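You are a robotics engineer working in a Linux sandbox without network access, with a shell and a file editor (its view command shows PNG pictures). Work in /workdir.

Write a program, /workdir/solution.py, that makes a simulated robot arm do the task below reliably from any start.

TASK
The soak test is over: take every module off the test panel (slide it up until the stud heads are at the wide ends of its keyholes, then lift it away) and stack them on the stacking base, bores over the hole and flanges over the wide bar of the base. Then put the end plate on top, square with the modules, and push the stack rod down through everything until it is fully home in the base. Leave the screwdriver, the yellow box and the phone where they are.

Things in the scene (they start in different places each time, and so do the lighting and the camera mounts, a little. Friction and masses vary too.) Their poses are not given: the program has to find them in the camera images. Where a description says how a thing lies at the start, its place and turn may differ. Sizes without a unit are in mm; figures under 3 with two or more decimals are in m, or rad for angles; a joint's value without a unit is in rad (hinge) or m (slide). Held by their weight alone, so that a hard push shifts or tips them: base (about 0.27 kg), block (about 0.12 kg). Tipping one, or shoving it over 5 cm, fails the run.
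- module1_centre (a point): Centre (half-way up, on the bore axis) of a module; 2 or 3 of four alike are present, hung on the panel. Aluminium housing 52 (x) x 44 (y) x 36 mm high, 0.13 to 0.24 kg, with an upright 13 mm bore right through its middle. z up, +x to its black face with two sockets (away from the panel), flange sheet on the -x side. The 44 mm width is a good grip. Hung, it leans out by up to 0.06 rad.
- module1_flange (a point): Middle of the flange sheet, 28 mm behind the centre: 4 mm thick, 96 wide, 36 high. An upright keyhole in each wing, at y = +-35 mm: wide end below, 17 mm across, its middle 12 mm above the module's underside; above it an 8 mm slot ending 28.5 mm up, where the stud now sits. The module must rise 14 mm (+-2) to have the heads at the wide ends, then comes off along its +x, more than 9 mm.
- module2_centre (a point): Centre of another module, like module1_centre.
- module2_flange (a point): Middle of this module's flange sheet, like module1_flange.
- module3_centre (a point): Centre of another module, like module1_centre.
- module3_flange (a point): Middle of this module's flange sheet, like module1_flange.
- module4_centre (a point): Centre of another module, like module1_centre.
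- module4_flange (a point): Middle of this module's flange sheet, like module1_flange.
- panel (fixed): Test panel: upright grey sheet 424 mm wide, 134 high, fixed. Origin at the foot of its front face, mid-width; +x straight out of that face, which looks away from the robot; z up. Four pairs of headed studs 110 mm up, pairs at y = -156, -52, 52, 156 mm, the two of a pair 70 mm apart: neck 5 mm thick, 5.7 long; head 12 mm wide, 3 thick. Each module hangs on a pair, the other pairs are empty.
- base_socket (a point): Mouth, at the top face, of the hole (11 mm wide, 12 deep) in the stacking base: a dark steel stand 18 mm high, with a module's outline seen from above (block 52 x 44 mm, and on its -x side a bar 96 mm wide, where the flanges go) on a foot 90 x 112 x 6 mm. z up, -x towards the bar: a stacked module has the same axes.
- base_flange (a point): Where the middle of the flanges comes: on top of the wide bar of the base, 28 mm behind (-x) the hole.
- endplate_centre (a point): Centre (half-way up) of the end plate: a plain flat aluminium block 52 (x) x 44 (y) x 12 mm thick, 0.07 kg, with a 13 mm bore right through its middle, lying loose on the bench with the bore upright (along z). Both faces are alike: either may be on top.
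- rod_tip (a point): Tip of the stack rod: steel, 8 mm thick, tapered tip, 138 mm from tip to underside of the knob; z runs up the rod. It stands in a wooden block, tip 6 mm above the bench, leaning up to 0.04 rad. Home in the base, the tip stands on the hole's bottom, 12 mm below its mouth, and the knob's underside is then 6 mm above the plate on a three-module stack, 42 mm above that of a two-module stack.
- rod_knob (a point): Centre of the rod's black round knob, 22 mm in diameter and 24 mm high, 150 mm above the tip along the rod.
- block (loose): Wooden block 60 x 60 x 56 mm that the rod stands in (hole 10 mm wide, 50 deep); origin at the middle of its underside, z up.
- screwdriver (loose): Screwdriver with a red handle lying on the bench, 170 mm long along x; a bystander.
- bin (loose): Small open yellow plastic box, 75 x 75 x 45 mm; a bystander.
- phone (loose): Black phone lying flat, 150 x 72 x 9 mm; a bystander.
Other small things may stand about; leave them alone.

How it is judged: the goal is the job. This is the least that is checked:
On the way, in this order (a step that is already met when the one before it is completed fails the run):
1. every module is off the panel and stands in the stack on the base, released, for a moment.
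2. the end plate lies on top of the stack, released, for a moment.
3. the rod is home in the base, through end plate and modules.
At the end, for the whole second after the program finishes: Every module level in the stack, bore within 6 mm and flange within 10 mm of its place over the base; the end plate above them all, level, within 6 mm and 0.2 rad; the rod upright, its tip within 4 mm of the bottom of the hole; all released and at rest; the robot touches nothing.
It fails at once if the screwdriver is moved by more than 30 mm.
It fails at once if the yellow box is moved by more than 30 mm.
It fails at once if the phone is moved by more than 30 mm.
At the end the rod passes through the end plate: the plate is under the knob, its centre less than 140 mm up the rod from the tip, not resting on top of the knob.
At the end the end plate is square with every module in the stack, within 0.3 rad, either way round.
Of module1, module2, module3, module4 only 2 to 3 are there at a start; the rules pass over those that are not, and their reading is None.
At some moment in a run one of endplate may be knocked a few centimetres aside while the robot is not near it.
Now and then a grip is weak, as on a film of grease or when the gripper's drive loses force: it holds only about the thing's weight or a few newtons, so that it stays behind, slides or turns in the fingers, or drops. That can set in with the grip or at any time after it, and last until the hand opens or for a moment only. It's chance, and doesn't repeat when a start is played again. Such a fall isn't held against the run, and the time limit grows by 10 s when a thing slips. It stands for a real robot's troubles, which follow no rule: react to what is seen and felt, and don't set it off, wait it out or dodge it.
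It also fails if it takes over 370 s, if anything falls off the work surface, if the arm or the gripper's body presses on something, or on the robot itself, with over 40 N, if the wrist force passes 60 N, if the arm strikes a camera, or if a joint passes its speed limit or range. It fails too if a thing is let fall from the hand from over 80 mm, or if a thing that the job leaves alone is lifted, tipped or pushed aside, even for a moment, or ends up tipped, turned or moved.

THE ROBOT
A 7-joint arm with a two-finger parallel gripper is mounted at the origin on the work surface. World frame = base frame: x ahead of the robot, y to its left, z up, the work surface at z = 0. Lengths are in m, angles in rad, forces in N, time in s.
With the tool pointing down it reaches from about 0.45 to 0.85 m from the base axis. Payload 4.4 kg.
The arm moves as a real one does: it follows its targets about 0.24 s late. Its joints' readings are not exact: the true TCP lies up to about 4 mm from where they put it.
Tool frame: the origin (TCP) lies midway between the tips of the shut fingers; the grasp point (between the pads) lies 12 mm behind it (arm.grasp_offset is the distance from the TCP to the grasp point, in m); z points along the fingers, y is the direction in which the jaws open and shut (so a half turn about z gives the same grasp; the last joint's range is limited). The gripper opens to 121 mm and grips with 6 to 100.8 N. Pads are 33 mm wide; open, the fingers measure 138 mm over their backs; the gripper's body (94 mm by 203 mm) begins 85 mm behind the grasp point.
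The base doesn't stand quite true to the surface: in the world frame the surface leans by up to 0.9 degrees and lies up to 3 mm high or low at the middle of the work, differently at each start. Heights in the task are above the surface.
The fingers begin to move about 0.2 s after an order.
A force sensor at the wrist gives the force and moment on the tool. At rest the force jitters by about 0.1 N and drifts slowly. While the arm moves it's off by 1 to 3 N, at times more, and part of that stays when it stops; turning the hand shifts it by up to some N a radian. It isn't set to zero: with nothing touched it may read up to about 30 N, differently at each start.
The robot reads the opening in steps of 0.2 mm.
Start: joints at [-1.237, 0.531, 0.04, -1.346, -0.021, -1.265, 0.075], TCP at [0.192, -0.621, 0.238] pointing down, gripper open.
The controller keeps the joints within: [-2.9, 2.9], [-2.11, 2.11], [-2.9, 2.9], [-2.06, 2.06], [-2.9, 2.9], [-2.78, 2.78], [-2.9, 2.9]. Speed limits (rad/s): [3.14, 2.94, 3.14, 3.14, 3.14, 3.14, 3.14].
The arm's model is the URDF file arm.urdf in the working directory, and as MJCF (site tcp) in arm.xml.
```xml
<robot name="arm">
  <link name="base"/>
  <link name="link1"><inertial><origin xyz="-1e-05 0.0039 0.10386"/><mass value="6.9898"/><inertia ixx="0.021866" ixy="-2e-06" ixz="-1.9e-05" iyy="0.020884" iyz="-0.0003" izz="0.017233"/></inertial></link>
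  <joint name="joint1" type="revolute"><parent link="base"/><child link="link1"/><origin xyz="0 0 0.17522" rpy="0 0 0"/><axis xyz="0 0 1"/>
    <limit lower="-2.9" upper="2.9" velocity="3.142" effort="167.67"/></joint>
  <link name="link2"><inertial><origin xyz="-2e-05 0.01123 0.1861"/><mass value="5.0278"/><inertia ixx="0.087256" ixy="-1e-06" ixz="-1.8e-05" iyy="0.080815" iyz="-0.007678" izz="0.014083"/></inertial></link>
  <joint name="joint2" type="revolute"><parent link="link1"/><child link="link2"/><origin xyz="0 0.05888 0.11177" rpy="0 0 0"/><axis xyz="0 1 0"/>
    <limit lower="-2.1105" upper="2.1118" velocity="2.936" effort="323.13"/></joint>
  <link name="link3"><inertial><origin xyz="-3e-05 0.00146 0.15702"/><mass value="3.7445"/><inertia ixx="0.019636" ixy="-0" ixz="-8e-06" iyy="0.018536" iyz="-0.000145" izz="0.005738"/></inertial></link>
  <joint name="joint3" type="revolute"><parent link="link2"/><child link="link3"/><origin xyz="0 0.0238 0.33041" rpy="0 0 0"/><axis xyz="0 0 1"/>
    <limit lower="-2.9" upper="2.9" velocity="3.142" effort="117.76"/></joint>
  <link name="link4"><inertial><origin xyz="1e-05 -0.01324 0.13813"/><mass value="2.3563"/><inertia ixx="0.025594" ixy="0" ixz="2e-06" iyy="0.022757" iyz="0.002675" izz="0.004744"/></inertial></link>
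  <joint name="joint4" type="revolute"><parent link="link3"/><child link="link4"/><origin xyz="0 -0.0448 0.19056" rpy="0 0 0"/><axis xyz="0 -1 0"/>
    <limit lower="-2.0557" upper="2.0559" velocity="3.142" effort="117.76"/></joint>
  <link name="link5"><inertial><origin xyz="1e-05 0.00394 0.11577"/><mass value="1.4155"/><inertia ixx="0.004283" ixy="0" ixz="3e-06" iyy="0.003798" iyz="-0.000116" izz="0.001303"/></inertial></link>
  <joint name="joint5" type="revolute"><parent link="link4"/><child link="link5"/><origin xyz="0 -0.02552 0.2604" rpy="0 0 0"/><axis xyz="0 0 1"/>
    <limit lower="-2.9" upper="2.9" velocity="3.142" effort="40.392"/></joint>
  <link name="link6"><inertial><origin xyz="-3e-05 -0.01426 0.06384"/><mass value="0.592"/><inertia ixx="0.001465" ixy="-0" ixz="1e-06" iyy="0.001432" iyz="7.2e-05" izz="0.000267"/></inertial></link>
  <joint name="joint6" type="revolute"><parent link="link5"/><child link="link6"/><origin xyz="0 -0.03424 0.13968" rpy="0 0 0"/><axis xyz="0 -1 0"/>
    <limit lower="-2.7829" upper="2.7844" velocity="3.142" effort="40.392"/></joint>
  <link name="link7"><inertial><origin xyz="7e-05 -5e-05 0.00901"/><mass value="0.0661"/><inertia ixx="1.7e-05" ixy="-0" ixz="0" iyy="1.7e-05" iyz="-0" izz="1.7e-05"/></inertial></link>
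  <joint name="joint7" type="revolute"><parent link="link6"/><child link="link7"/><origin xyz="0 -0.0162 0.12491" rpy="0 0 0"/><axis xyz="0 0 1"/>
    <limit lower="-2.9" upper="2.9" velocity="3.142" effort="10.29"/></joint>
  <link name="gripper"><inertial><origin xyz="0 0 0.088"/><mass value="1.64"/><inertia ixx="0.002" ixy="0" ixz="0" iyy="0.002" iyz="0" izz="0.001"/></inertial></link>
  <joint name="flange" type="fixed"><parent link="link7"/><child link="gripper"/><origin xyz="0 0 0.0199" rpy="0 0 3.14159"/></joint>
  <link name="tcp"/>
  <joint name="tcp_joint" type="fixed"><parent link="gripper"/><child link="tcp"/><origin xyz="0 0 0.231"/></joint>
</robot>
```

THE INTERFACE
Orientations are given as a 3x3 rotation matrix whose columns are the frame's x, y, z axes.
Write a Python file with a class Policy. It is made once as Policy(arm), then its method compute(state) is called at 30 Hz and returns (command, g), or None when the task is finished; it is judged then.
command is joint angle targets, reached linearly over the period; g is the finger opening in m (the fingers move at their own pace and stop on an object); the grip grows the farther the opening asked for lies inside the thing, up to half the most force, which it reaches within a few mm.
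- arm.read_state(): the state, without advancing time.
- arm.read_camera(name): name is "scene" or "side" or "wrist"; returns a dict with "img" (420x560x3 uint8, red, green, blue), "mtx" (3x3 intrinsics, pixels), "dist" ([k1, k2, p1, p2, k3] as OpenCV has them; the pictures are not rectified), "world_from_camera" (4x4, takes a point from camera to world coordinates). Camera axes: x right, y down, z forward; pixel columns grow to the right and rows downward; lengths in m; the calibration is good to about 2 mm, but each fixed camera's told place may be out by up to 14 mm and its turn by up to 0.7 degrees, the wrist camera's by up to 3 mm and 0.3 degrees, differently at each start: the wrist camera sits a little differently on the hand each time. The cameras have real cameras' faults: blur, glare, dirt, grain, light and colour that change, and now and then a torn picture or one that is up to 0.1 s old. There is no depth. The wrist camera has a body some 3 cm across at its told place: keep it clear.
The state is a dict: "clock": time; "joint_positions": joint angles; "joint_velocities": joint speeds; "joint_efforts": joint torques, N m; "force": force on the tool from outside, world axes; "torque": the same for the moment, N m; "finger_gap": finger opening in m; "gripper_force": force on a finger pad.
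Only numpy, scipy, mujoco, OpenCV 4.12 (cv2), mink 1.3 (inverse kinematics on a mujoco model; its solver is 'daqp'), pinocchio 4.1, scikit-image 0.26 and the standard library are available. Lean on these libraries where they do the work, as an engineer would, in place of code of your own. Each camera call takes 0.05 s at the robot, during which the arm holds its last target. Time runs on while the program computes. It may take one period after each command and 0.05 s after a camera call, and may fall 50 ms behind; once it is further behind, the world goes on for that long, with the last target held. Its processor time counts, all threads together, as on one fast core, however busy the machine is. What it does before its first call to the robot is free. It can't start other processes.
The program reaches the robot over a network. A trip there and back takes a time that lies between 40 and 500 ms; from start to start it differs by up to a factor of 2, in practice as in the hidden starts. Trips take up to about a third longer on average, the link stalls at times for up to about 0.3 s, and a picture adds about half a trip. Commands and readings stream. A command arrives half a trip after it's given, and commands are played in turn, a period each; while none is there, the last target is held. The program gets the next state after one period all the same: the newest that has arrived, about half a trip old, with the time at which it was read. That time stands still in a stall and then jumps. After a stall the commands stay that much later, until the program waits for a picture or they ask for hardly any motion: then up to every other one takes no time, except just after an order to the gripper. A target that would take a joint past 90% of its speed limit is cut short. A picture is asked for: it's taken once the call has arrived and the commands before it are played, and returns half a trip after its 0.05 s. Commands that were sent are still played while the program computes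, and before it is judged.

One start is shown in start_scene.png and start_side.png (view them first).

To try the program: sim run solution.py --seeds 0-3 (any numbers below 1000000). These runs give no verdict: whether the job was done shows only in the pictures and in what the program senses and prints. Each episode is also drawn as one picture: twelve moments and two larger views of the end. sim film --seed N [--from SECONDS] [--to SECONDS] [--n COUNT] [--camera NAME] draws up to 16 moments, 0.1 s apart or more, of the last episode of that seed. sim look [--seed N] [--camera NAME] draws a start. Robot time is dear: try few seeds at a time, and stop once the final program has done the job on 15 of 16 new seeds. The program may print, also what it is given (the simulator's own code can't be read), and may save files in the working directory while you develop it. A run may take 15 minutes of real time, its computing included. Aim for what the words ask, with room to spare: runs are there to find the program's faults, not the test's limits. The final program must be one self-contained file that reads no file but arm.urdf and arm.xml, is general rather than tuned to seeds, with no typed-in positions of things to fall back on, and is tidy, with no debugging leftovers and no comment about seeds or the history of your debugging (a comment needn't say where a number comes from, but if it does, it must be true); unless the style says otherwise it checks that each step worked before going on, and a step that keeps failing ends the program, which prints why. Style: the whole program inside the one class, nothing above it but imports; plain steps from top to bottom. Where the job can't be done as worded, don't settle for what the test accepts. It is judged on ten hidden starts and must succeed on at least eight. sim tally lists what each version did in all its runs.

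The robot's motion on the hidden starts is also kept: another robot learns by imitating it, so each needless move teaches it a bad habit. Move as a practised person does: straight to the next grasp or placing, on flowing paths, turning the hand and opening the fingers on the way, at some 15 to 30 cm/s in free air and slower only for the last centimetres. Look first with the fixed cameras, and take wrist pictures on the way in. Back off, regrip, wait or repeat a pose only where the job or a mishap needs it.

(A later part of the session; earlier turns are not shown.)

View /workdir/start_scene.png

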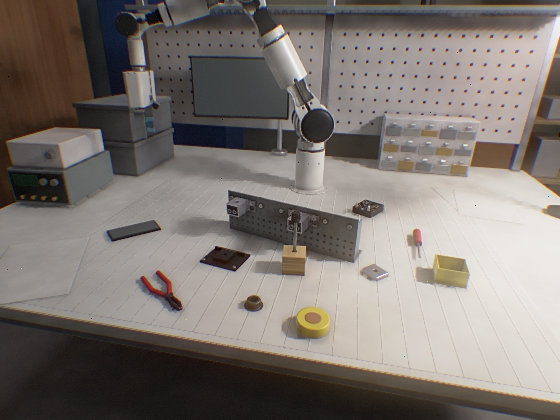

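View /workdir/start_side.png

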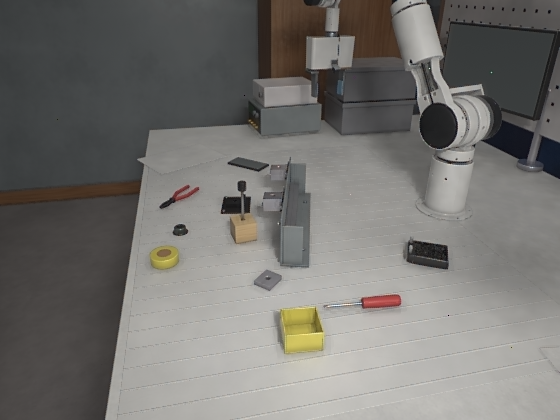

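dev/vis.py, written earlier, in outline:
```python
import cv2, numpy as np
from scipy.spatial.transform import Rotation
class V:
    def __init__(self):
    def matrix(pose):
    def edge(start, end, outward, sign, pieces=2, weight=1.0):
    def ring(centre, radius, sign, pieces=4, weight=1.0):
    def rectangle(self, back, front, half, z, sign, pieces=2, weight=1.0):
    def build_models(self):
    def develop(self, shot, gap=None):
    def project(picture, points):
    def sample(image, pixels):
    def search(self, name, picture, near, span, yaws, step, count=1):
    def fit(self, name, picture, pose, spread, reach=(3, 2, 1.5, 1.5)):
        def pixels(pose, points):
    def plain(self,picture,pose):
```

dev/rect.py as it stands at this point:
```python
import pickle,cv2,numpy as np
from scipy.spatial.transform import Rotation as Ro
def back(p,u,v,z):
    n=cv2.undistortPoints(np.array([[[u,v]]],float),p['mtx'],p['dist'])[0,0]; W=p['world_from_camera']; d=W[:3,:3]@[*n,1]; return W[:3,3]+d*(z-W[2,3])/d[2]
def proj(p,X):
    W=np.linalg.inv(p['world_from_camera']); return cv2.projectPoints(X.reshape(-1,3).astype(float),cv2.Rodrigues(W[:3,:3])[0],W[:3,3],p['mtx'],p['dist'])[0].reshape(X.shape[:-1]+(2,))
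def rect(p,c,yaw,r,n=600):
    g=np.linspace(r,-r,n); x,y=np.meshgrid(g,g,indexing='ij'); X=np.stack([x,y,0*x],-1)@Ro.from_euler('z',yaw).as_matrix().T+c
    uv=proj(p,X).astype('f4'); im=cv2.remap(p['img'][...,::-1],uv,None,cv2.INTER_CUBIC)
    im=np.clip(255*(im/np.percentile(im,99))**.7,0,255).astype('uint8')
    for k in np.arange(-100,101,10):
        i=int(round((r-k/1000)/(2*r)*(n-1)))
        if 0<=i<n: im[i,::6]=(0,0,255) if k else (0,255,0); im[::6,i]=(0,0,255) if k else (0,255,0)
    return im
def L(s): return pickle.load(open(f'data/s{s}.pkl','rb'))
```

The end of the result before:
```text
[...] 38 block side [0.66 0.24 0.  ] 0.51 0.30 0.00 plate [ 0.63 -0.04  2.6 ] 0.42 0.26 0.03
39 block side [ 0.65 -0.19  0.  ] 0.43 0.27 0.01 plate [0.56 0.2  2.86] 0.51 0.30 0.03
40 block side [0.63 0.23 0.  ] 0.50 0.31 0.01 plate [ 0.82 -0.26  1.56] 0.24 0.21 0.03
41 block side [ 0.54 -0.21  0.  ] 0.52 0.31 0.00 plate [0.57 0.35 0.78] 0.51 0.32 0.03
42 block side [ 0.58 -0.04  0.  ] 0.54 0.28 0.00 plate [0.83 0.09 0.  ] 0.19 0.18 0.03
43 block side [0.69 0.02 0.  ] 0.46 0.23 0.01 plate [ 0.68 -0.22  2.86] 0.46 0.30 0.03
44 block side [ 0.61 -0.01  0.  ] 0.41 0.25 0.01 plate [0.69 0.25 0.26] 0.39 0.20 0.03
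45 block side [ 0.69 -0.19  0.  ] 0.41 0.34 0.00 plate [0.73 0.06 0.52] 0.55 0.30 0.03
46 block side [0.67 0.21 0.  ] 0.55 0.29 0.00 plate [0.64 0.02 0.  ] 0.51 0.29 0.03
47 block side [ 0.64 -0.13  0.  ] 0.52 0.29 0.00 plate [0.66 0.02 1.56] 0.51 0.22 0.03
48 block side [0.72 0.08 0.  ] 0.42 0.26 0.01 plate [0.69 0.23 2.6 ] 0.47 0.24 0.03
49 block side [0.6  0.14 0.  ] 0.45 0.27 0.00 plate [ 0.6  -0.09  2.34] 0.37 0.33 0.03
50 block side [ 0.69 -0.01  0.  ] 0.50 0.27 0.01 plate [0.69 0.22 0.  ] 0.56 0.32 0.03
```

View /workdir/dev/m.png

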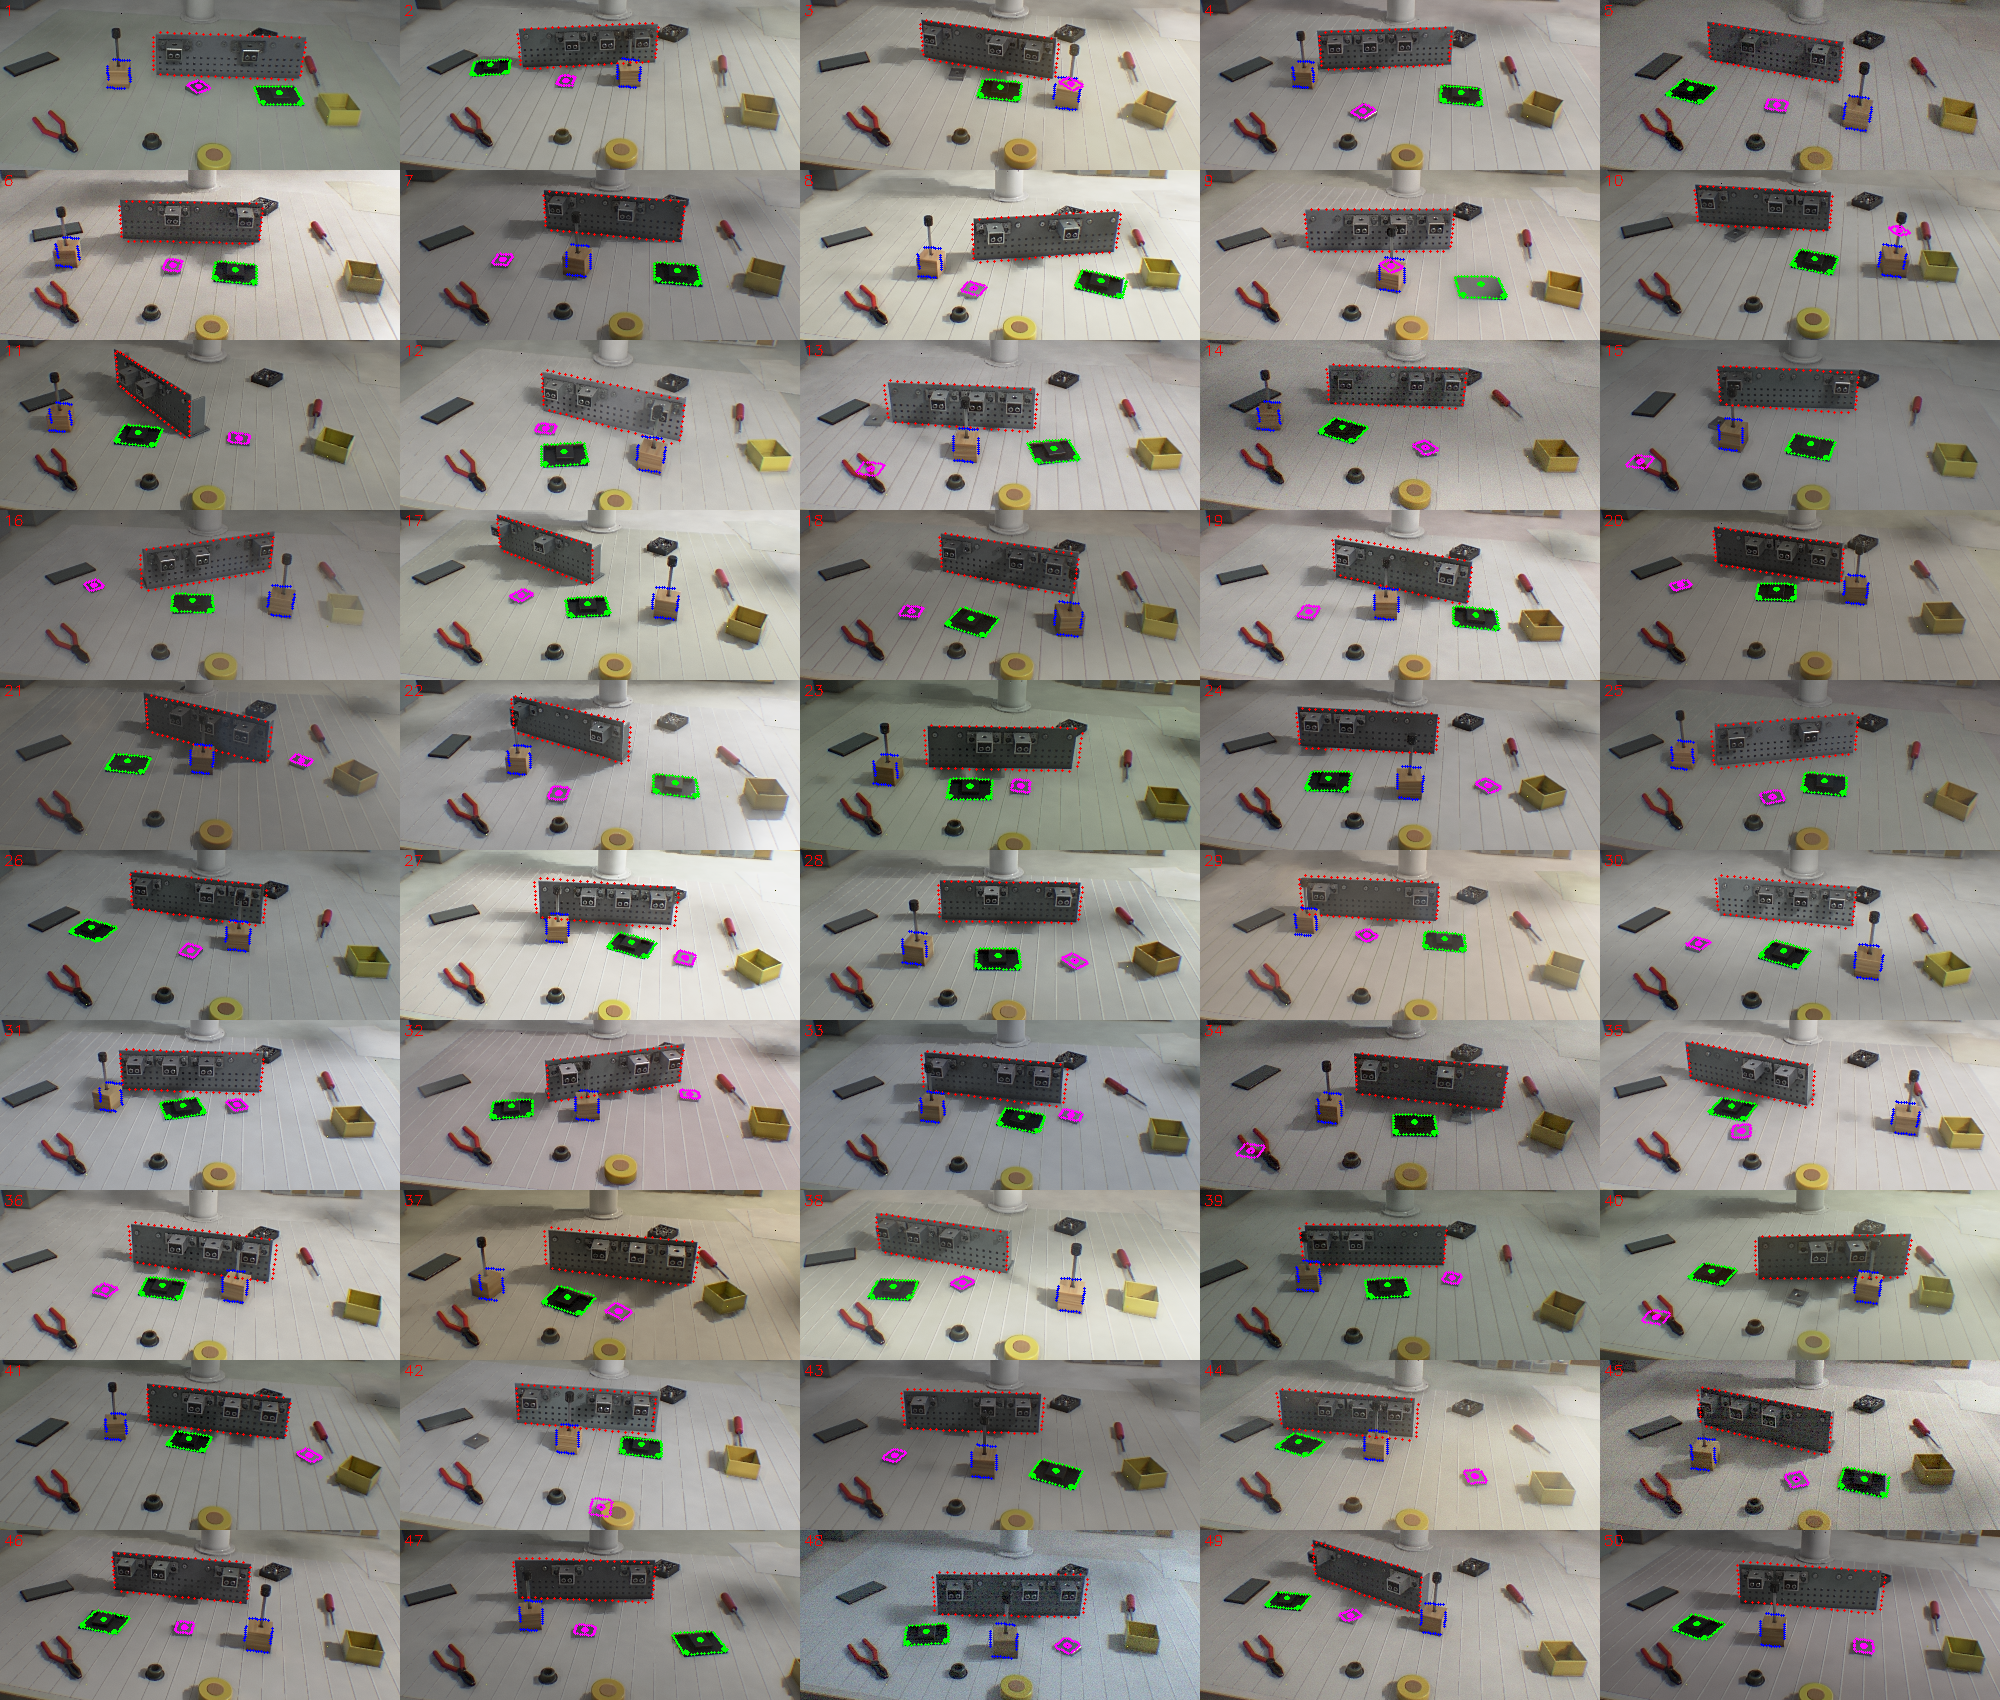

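```bash
cd /workdir; cat > dev/t2.py <<'E'
import sys,time; sys.path.insert(0,'dev')
from vis import *; from rect import L
import mujoco
np.set_printoptions(precision=4,suppress=True,linewidth=200)
v=V(); ims=[]
m=mujoco.MjModel.from_xml_path('arm.xml'); d=mujoco.MjData(m)
for s in range(4,12):
    P=L(s)[0]; sc=v.develop(P[0]); pan=v.search('panel',sc,(.5,0,0),(.2,.2),np.arange(-.9,.91,.05),.008)[0][0]
    pan2,q=v.fit('panel',sc,pan,(.02,.02,.01,.1,0,0),(5,3,2,2))
    base=v.search('base',sc,(.62,0,.018),(.22,.4),np.arange(-.75,.76,.15),.005)[0][0]
    bl=v.search('block side',sc,(.62,0,0),(.22,.4),[0],.006)[0][0]
    print('seed',s,pan,pan2,q,base,bl)
    for sh in P[2:]:
        p=v.develop(sh,0.07); im=cv2.resize(sh['img'][...,::-1],None,fx=1.5,fy=1.5)
        t=time.process_time()
        f=v.search('module',p,(pan[0],pan[1],.102),(.2,.25),pan[3]+np.arange(-.16,.17,.08),.002,5)
        print('   t',time.process_time()-t)
        for a,b in f:
            a[4]=.053
            c,q=v.fit('module',p,a,(.003,.003,.005,.05,0,0)); print('   mod',round(b,2),round(q,2),c,(np.linalg.inv(v.matrix(pan2))@[*c[:3],1])[:2])
            if b>.3: v.draw('module',p,c,im,1.5)
        a,b=v.search('base',p,base,(.06,.06),base[3]+np.arange(-.3,.31,.075),.003)[0]; c,q=v.fit('base',p,a,(.004,.004,.005,.05,0,0),(4,2,1.5,1.5)); print('   base',round(b,2),round(q,2),c); v.draw('base',p,c,im,1.5,(0,255,0))
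        a,b=v.search('block',p,bl,(.06,.06),np.arange(0,1.57,.1),.003)[0]; c,q=v.fit('block',p,a,(.004,.004,.005,.05,0,0),(4,2,1.5,1.5)); print('   block',round(b,2),round(q,2),c); v.draw('block',p,c,im,1.5,(255,0,0))
        t=time.process_time()
        f=v.search('plate',p,(.62,0,.006),(.22,.4),np.arange(0,3.1,.2),.003,15)
        f=sorted([(a,b-v.plain(p,a)) for a,b in f],key=lambda x:-x[1])
        for a,b in f[:2]:
          c,q=v.fit('plate',p,a,(.004,.004,.004,.1,0,0),(4,2,1.5,1.5)); print('   plate',round(b,2),round(q,2),c,time.process_time()-t)
        v.draw('plate',p,f[0][0],im,1.5,(255,0,255))
        ims.append(im[:440])
cv2.imwrite('dev/m.png',np.vstack([np.hstack(ims[i:i+2]) for i in range(0,8,2)]))
E
python dev/t2.py
```

View /workdir/dev/m.png

```text
seed 4 [0.404 0.    0.    0.25  0.    0.   ] [0.4252 0.0037 0.0122 0.2406 0.     0.    ] 0.7504047612054475 [0.555 0.24  0.018 0.    0.    0.   ] [ 0.542 -0.234  0.     0.     0.     0.   ]
   t 0.03053984700000001
   mod 0.67 0.58 [ 0.5053 -0.1395  0.101   0.2469  0.053  -0.    ] [ 0.0437 -0.1582]
   mod 0.65 0.57 [ 0.4795 -0.0383  0.1013  0.2459  0.053  -0.    ] [ 0.0427 -0.0537]
   mod 0.57 0.59 [ 0.4536  0.0637  0.0987  0.2438  0.053  -0.    ] [0.0419 0.0515]
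   mod 0.43 0.28 [ 0.515  -0.1734  0.1118  0.2478  0.053  -0.    ] [ 0.045  -0.1934]
   mod 0.43 0.34 [ 0.4883 -0.0732  0.0996  0.258   0.053  -0.    ] [ 0.0429 -0.0898]
   base 0.19 0.27 [ 0.5686  0.2287  0.0215  0.1444  0.     -0.    ]
   block 0.34 0.29 [ 0.5804 -0.2137 -0.0029  0.0739  0.     -0.    ]
   plate 0.44 0.28 [ 0.4391  0.1068  0.0093  0.8447 -0.      0.    ] 0.03694239899999996
   plate 0.33 0.34 [ 0.5403  0.1893  0.0106  2.5715 -0.     -0.    ] 0.03830699999999987
   t 0.03096938299999996
   mod 0.63 0.58 [ 0.4842 -0.038   0.1027  0.2487  0.053  -0.    ] [ 0.0473 -0.0546]
   mod 0.61 0.55 [0.4585 0.0629 0.1012 0.2492 0.053  0.    ] [0.0464 0.0496]
   mod 0.43 0.22 [ 0.5658  0.1732  0.1064  0.1165  0.053  -0.    ] [0.1769 0.1311]
   mod 0.39 0.28 [ 0.4473 -0.0824  0.104   0.1205  0.053  -0.    ] [ 0.0009 -0.0889]
   mod 0.39 0.27 [0.5662 0.2047 0.1051 0.303  0.053  0.    ] [0.1848 0.1616]
   base 0.73 0.54 [ 0.5787  0.239   0.0173  0.0171 -0.     -0.    ]
   block 0.04 0.21 [ 0.572  -0.18    0.0001  0.0753 -0.      0.    ]
   plate 0.28 0.31 [ 0.4658  0.0678  0.004   0.4659 -0.     -0.    ] 0.03889279999999995
   plate 0.24 0.5 [ 0.5774  0.2417  0.0035  3.139  -0.     -0.    ] 0.04027818099999991
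seed 5 [ 0.484 -0.064  0.    -0.1    0.     0.   ] [ 0.483  -0.0661  0.0029 -0.0976  0.      0.    ] 0.8123697922043656 [ 0.66  -0.255  0.018 -0.15   0.     0.   ] [0.68  0.198 0.    0.    0.    0.   ]
   t 0.030927842999999955
   mod 0.7 0.6 [ 0.5103 -0.1186  0.097  -0.1099  0.053   0.    ] [ 0.0323 -0.0496]
   mod 0.59 0.55 [ 0.5326  0.0886  0.0995 -0.1061  0.053   0.    ] [0.0343 0.1588]
   mod 0.41 0.24 [ 0.482   0.0589  0.1072 -0.2664  0.053   0.    ] [-0.0131  0.1243]
   mod 0.41 0.26 [ 0.4835  0.127   0.101   0.1257  0.053  -0.    ] [-0.0183  0.1922]
   mod 0.39 0.22 [ 0.6052 -0.2391  0.0989 -0.1735  0.053  -0.    ] [ 0.1385 -0.1603]
   base 0.31 0.49 [ 0.6583 -0.2536  0.0114 -0.1776 -0.     -0.    ]
   block -0.01 0.1 [0.6686 0.1498 0.     1.3345 0.     0.    ]
   plate 0.47 0.3 [ 0.5388  0.1419  0.01    0.6823 -0.      0.    ] 0.039635019999999965
   plate 0.08 0.31 [ 0.4644 -0.2063  0.0042  2.0892 -0.     -0.    ] 0.04092770099999998
   t 0.03153856300000002
   mod 0.71 0.58 [ 0.5364  0.0893  0.1    -0.1066  0.053   0.    ] [0.038  0.1598]
   mod 0.44 0.31 [ 0.4899  0.1209  0.1089 -0.0928  0.053  -0.    ] [-0.0113  0.1868]
   mod 0.42 0.3 [ 0.5319  0.0535  0.1007 -0.119   0.053   0.    ] [0.0371 0.1238]
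   mod 0.4 0.32 [ 0.5179 -0.0815  0.1001 -0.1091  0.053  -0.    ] [ 0.0362 -0.012 ]
   mod 0.39 0.25 [ 0.4833  0.0795  0.1031 -0.1044  0.053   0.    ] [-0.0139  0.1449]
   base -0.03 0.09 [ 0.6    -0.2221  0.0181 -0.0034 -0.      0.    ]
   block -0.01 0.04 [ 0.6197  0.2576 -0.0004  0.801  -0.      0.    ]
   plate 0.26 0.26 [ 0.5498  0.0871  0.0092  1.7856  0.     -0.    ] 0.03736023900000007
   plate 0.19 0.28 [ 0.5398 -0.1712  0.0075  0.8277  0.      0.    ] 0.038662500000000044
seed 6 [0.484 0.016 0.    0.15  0.    0.   ] [ 0.4759  0.0156  0.0003  0.1321 -0.      0.    ] 0.8239851141963537 [0.635 0.16  0.018 0.    0.    0.   ] [ 0.65  -0.306  0.     0.     0.     0.   ]
   t 0.030772073000000066
   mod 0.62 0.58 [ 0.509  -0.0314  0.1024  0.1317  0.053   0.    ] [ 0.0266 -0.051 ]
   mod 0.38 0.31 [0.6029 0.0747 0.1053 0.0389 0.053  0.    ] [0.1336 0.0419]
   mod 0.37 0.28 [ 0.4767 -0.1481  0.1035  0.1032  0.053  -0.    ] [-0.0208 -0.1624]
   mod 0.35 0.29 [ 0.5132 -0.0677  0.1031  0.1069  0.053   0.    ] [ 0.026  -0.0876]
   mod 0.35 0.26 [ 0.5542 -0.0276  0.1003  0.053   0.053  -0.    ] [ 0.0719 -0.0532]
   base 0.41 0.47 [ 0.6282  0.1582  0.023   0.0229 -0.      0.    ]
   block 0.1 0.12 [ 0.6516 -0.3055  0.0003  0.0194  0.     -0.    ]
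   plate 0.53 0.59 [ 0.629  -0.0069  0.0063  0.1481  0.      0.    ] 0.039336200000000154
   plate 0.25 0.25 [ 0.5083 -0.0127  0.0111  0.8328 -0.      0.    ] 0.04068522100000016
   t 0.029252622000000006
   mod 0.69 0.61 [0.4864 0.1752 0.1055 0.128  0.053  0.    ] [0.0314 0.1568]
   mod 0.69 0.63 [ 0.5137 -0.032   0.1054  0.1378  0.053  -0.    ] [ 0.0312 -0.0522]
   mod 0.44 0.33 [ 0.4685 -0.0422  0.0959  0.1242  0.053  -0.    ] [-0.0149 -0.0563]
   mod 0.43 0.33 [0.508  0.0039 0.1052 0.1682 0.053  0.    ] [ 0.0303 -0.0159]
   mod 0.4 0.3 [ 0.4737 -0.0797  0.0957  0.1413  0.053   0.    ] [-0.0148 -0.0942]
   base 0.41 0.57 [ 0.6333  0.162   0.0192  0.0461 -0.     -0.    ]
   block -0.1 0.0 [ 0.59  -0.366 -0.    -0.     0.     0.   ]
   plate 0.47 0.44 [ 0.6347 -0.0082  0.0054  1.4027 -0.     -0.    ] 0.03803562999999999
   plate 0.33 0.28 [ 0.4821 -0.1712  0.0077 -0.0192 -0.     -0.    ] 0.03936161099999991
seed 7 [ 0.428  0.056  0.    -0.05   0.     0.   ] [ 0.4277  0.0569  0.0018 -0.0616 -0.      0.    ] 0.8274852042224663 [0.62  0.245 0.018 0.    0.    0.   ] [ 0.626 -0.012  0.     0.     0.     0.   ]
   t 0.030412762999999954
   mod 0.58 0.56 [ 0.4591 -0.1148  0.1002 -0.0667  0.053  -0.    ] [ 0.0419 -0.1694]
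   mod 0.53 0.53 [ 0.4741  0.0938  0.1014 -0.0719  0.053   0.    ] [0.044  0.0397]
   mod 0.37 0.36 [ 0.4148 -0.1121  0.0998 -0.0693  0.053   0.    ] [-0.0025 -0.1695]
   mod 0.36 0.26 [0.4466 0.1341 0.1056 0.037  0.053  0.    ] [0.014  0.0782]
   mod 0.33 0.3 [ 0.461  -0.0791  0.0966 -0.0603  0.053  -0.    ] [ 0.0415 -0.1337]
   base 0.1 0.17 [ 0.6019  0.1856  0.0174 -0.3187  0.     -0.    ]
   block 0.15 0.12 [ 0.6118 -0.0209  0.0031  0.1157 -0.      0.    ]
   plate 0.49 0.62 [ 0.64   -0.2296  0.0109  0.0143 -0.     -0.    ] 0.037491578999999886
   plate 0.37 0.21 [ 0.6074  0.1892  0.0024  2.964  -0.      0.    ] 0.03872977
   t 0.028978971999999992
   mod 0.65 0.54 [ 0.4789  0.0936  0.1025 -0.0686  0.053  -0.    ] [0.0488 0.0398]
   mod 0.37 0.32 [ 0.4671 -0.079   0.1019 -0.0773  0.053  -0.    ] [ 0.0477 -0.1333]
   mod 0.36 0.29 [ 0.4763  0.0576  0.1017 -0.0702  0.053   0.    ] [0.0484 0.0037]
   mod 0.35 0.2 [0.5973 0.1756 0.1022 0.0314 0.053  0.    ] [0.162  0.1289]
   mod 0.33 0.18 [ 0.5251  0.0918  0.1042  0.0178  0.053  -0.    ] [0.095  0.0408]
   base 0.38 0.56 [ 0.6396  0.2404  0.0165  0.0295 -0.      0.    ]
   block 0.15 0.3 [ 0.6407 -0.0088 -0.0006  1.4107 -0.     -0.    ]
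   plate 0.34 0.3 [0.6405 0.2447 0.0011 1.5712 0.     0.    ] 0.03873146000000016
   plate 0.3 0.36 [ 0.6195  0.2097  0.011   0.7062 -0.      0.    ] 0.04015217100000035
seed 8 [0.54  0.168 0.    0.3   0.    0.   ] [ 0.5099  0.1651 -0.0143  0.2632  0.     -0.    ] 0.8048195531246141 [ 0.67   0.305  0.018 -0.3    0.     0.   ] [ 0.662 -0.144  0.     0.     0.     0.   ]
   t 0.02990744199999984
   mod 0.7 0.56 [ 0.5797  0.0253  0.0983  0.2989  0.053  -0.    ] [ 0.031  -0.1531]
   mod 0.42 0.26 [ 0.5379 -0.019   0.1132  0.2658  0.053   0.    ] [-0.0208 -0.185 ]
   mod 0.39 0.22 [ 0.5262  0.0211  0.1095  0.2379  0.053  -0.    ] [-0.0217 -0.1433]
   mod 0.38 0.28 [0.4968 0.1173 0.1039 0.1956 0.053  0.    ] [-0.025  -0.0427]
   mod 0.36 0.29 [ 0.5153  0.0592  0.103   0.3099  0.053  -0.    ] [-0.0223 -0.1036]
   base -0.04 0.13 [ 0.631   0.2627  0.0177  0.008  -0.      0.    ]
   block 0.15 0.2 [ 0.6117 -0.1372 -0.001   1.39    0.      0.    ]
   plate 0.38 0.23 [ 0.5941  0.0613  0.0091 -0.0046 -0.      0.    ] 0.03838243900000027
   plate 0.26 0.28 [ 0.6297  0.0433  0.0048 -0.1019 -0.     -0.    ] 0.039738380000000184
   t 0.031211154000000185
   mod 0.75 0.54 [ 0.5834  0.0249  0.0998  0.2986  0.053  -0.    ] [ 0.0345 -0.1544]
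   mod 0.66 0.61 [0.5218 0.2252 0.0994 0.2951 0.053  0.    ] [0.0272 0.055 ]
   mod 0.48 0.23 [0.5303 0.0182 0.0977 0.3172 0.053  0.    ] [-0.0185 -0.1471]
   mod 0.44 0.26 [ 0.469   0.2169  0.0977  0.3389  0.053  -0.    ] [-0.026   0.0607]
   mod 0.44 0.37 [ 0.5643  0.2392  0.0978  0.3575  0.053  -0.    ] [0.0718 0.0575]
   base 0.35 0.46 [ 0.6376  0.3016  0.0228 -0.2187 -0.      0.    ]
   block 0.03 0.12 [ 0.6488 -0.1141 -0.0004  0.1984 -0.     -0.    ]
   plate 0.35 0.23 [ 0.6051  0.0087  0.0114  0.1603 -0.     -0.    ] 0.036736138000000196
   plate 0.24 0.37 [ 0.5246  0.271   0.0093  0.3003 -0.      0.    ] 0.037985029000000115
seed 9 [ 0.524 -0.008  0.     0.2    0.     0.   ] [ 0.5065 -0.0121 -0.007   0.2156  0.      0.    ] 0.7734877587470265 [0.665 0.275 0.018 0.15  0.    0.   ] [0.68  0.054 0.    0.    0.    0.   ]
   t 0.0302870030000002
   mod 0.68 0.63 [ 0.5612 -0.0616  0.1011  0.2241  0.053  -0.    ] [ 0.0429 -0.0601]
   mod 0.6 0.6 [0.538  0.0406 0.0986 0.2223 0.053  0.    ] [0.0421 0.0447]
   mod 0.42 0.52 [ 0.5149  0.1406  0.1006  0.2214  0.053  -0.    ] [0.0409 0.1473]
   mod 0.42 0.33 [ 0.5188 -0.071   0.0973  0.2369  0.053   0.    ] [-0.0006 -0.0602]
   mod 0.34 0.2 [ 0.5318 -0.2083  0.0986  0.3076  0.053   0.    ] [-0.0173 -0.1971]
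   base 0.03 0.13 [0.6062 0.2509 0.0177 0.1309 0.     0.    ]
   block -0.01 0.01 [0.6211 0.0976 0.0012 1.3071 0.     0.    ]
   plate 0.47 0.27 [ 0.5434  0.0809  0.0076  0.9332 -0.      0.    ] 0.03796685900000041
   plate 0.4 0.64 [ 0.5416 -0.3161  0.0072  2.2093  0.      0.    ] 0.03926468999999999
   t 0.030749682999999806
   mod 0.68 0.63 [ 0.5188  0.1422  0.101   0.2256  0.053  -0.    ] [0.045 0.148]
   mod 0.63 0.59 [ 0.5652 -0.0603  0.1036  0.2269  0.053  -0.    ] [ 0.047  -0.0597]
   mod 0.55 0.61 [ 0.5421  0.0404  0.1003  0.2273  0.053  -0.    ] [0.046  0.0437]
   mod 0.37 0.33 [0.5848 0.0502 0.0989 0.2188 0.053  0.    ] [0.0899 0.0441]
   mod 0.34 0.33 [0.5503 0.0053 0.1001 0.2349 0.053  0.    ] [0.0465 0.0076]
   base 0.23 0.15 [ 0.6114  0.2555  0.0107  0.2029  0.     -0.    ]
   block -0.01 0.04 [ 0.6201  0.1044  0.0001  0.8025  0.     -0.    ]
   plate 0.31 0.26 [0.5508 0.0184 0.0036 0.4707 0.     0.    ] 0.03568488699999994
   plate 0.28 0.21 [ 0.579  -0.1154  0.0077 -0.093  -0.     -0.    ] 0.03689229800000016
seed 10 [ 0.452 -0.072  0.     0.1    0.     0.   ] [ 0.4354 -0.0774 -0.0053  0.0742  0.      0.    ] 0.8697012959047915 [ 0.625  0.11   0.018 -0.15   0.     0.   ] [0.608 0.312 0.    0.    0.    0.   ]
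   t 0.030362003000000026
   mod 0.66 0.51 [ 0.4836 -0.2443  0.1     0.0666  0.053  -0.    ] [ 0.0357 -0.17  ]
   mod 0.63 0.56 [ 0.4695 -0.0364  0.1028  0.0643  0.053  -0.    ] [0.037  0.0384]
   mod 0.54 0.58 [0.4628 0.0672 0.1027 0.0601 0.053  0.    ] [0.038  0.1422]
   mod 0.41 0.29 [ 0.4096  0.0833  0.1023  0.2219  0.053  -0.    ] [-0.0138  0.1622]
   mod 0.41 0.29 [ 0.4857 -0.146   0.107   0.1276  0.053  -0.    ] [ 0.0451 -0.0722]
   base 0.72 0.56 [ 0.6165  0.1002  0.0161 -0.1089 -0.      0.    ]
   block -0.1 0.0 [ 0.548  0.252 -0.     0.     0.    -0.   ]
   plate 0.58 0.69 [ 0.5222 -0.1544  0.0044  2.6895 -0.      0.    ] 0.03558805800000009
   plate 0.5 0.33 [ 0.449   0.1128  0.0097  0.7457 -0.      0.    ] 0.03682929899999987
   t 0.028429011999999698
   mod 0.69 0.62 [ 0.4664  0.068   0.1018  0.0713  0.053  -0.    ] [0.0417 0.1427]
   mod 0.68 0.6 [ 0.4736 -0.0362  0.1013  0.0744  0.053  -0.    ] [0.0412 0.0383]
   mod 0.42 0.35 [0.5859 0.0926 0.1135 0.1482 0.053  0.    ] [0.1627 0.1584]
   mod 0.38 0.32 [ 0.4798 -0.0722  0.1079  0.2086  0.053  -0.    ] [0.0447 0.0019]
   mod 0.35 0.23 [ 0.5537  0.0962  0.1028  0.1075  0.053  -0.    ] [0.1308 0.1643]
   base 0.64 0.67 [ 0.6215  0.1004  0.0156 -0.1093 -0.     -0.    ]
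   block 0.29 0.29 [ 0.6039  0.2832 -0.001   0.0818  0.     -0.    ]
   plate 0.45 0.46 [ 0.5271 -0.1529  0.0071  0.7691  0.     -0.    ] 0.03704354799999976
   plate 0.26 0.25 [ 0.4791  0.07    0.0031  0.4592 -0.     -0.    ] 0.03837473899999999
seed 11 [ 0.484 -0.128  0.    -0.75   0.     0.   ] [ 0.4845 -0.1285  0.0028 -0.7577  0.     -0.    ] 0.7318558051902503 [ 0.645 -0.11   0.018  0.     0.     0.   ] [ 0.626 -0.348  0.     0.     0.     0.   ]
   t 0.02960807600000015
   mod 0.65 0.59 [ 0.5367 -0.1051  0.0999 -0.7192  0.053  -0.    ] [0.0218 0.0529]
   mod 0.63 0.59 [ 0.4687 -0.1838  0.0988 -0.7204  0.053  -0.    ] [ 0.0265 -0.0511]
   mod 0.48 0.27 [ 0.5894 -0.1023  0.1006 -0.8029  0.053   0.    ] [0.0582 0.0911]
   mod 0.43 0.28 [ 0.577   0.0339  0.0895 -0.7391  0.053  -0.    ] [-0.0445  0.1816]
   mod 0.41 0.36 [ 0.5712 -0.1335  0.1042 -0.6446  0.053   0.    ] [0.0664 0.056 ]
   base 0.38 0.62 [ 0.6454 -0.1053  0.0133  0.1138 -0.     -0.    ]
   block 0.16 0.31 [ 0.6302 -0.313  -0.001   0.2408  0.      0.    ]
   plate 0.78 0.71 [ 0.5997  0.1643  0.005   1.6713  0.     -0.    ] 0.03568811699999985
   plate 0.22 0.31 [ 0.5962  0.1287  0.0089  1.1779 -0.     -0.    ] 0.03710016799999982
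   t 0.030175852999999808
   mod 0.5 0.62 [ 0.5413 -0.1032  0.1015 -0.726   0.053   0.    ] [0.0238 0.0574]
   mod 0.4 0.24 [ 0.5657 -0.0682  0.1031 -0.7013  0.053   0.    ] [0.0175 0.0996]
   mod 0.39 0.25 [ 0.585   0.0254  0.105  -0.8167  0.053  -0.    ] [-0.0328  0.1808]
   mod 0.39 0.22 [ 0.5839 -0.0081  0.1012 -0.5923  0.053  -0.    ] [-0.0106  0.1557]
   mod 0.35 0.23 [ 0.5396  0.0034  0.0973 -0.7741  0.053  -0.    ] [-0.0506  0.1337]
   base 0.34 0.39 [ 0.6504 -0.1016  0.0218  0.0791  0.     -0.    ]
   block -0.1 0.0 [ 0.566 -0.408 -0.    -0.     0.     0.   ]
   plate 0.6 0.71 [ 0.6042  0.1676  0.0054  1.6547  0.     -0.    ] 0.03716397899999979
   plate 0.28 0.33 [ 0.5944  0.1335  0.0052  0.8489  0.     -0.    ] 0.03836547000000001
```

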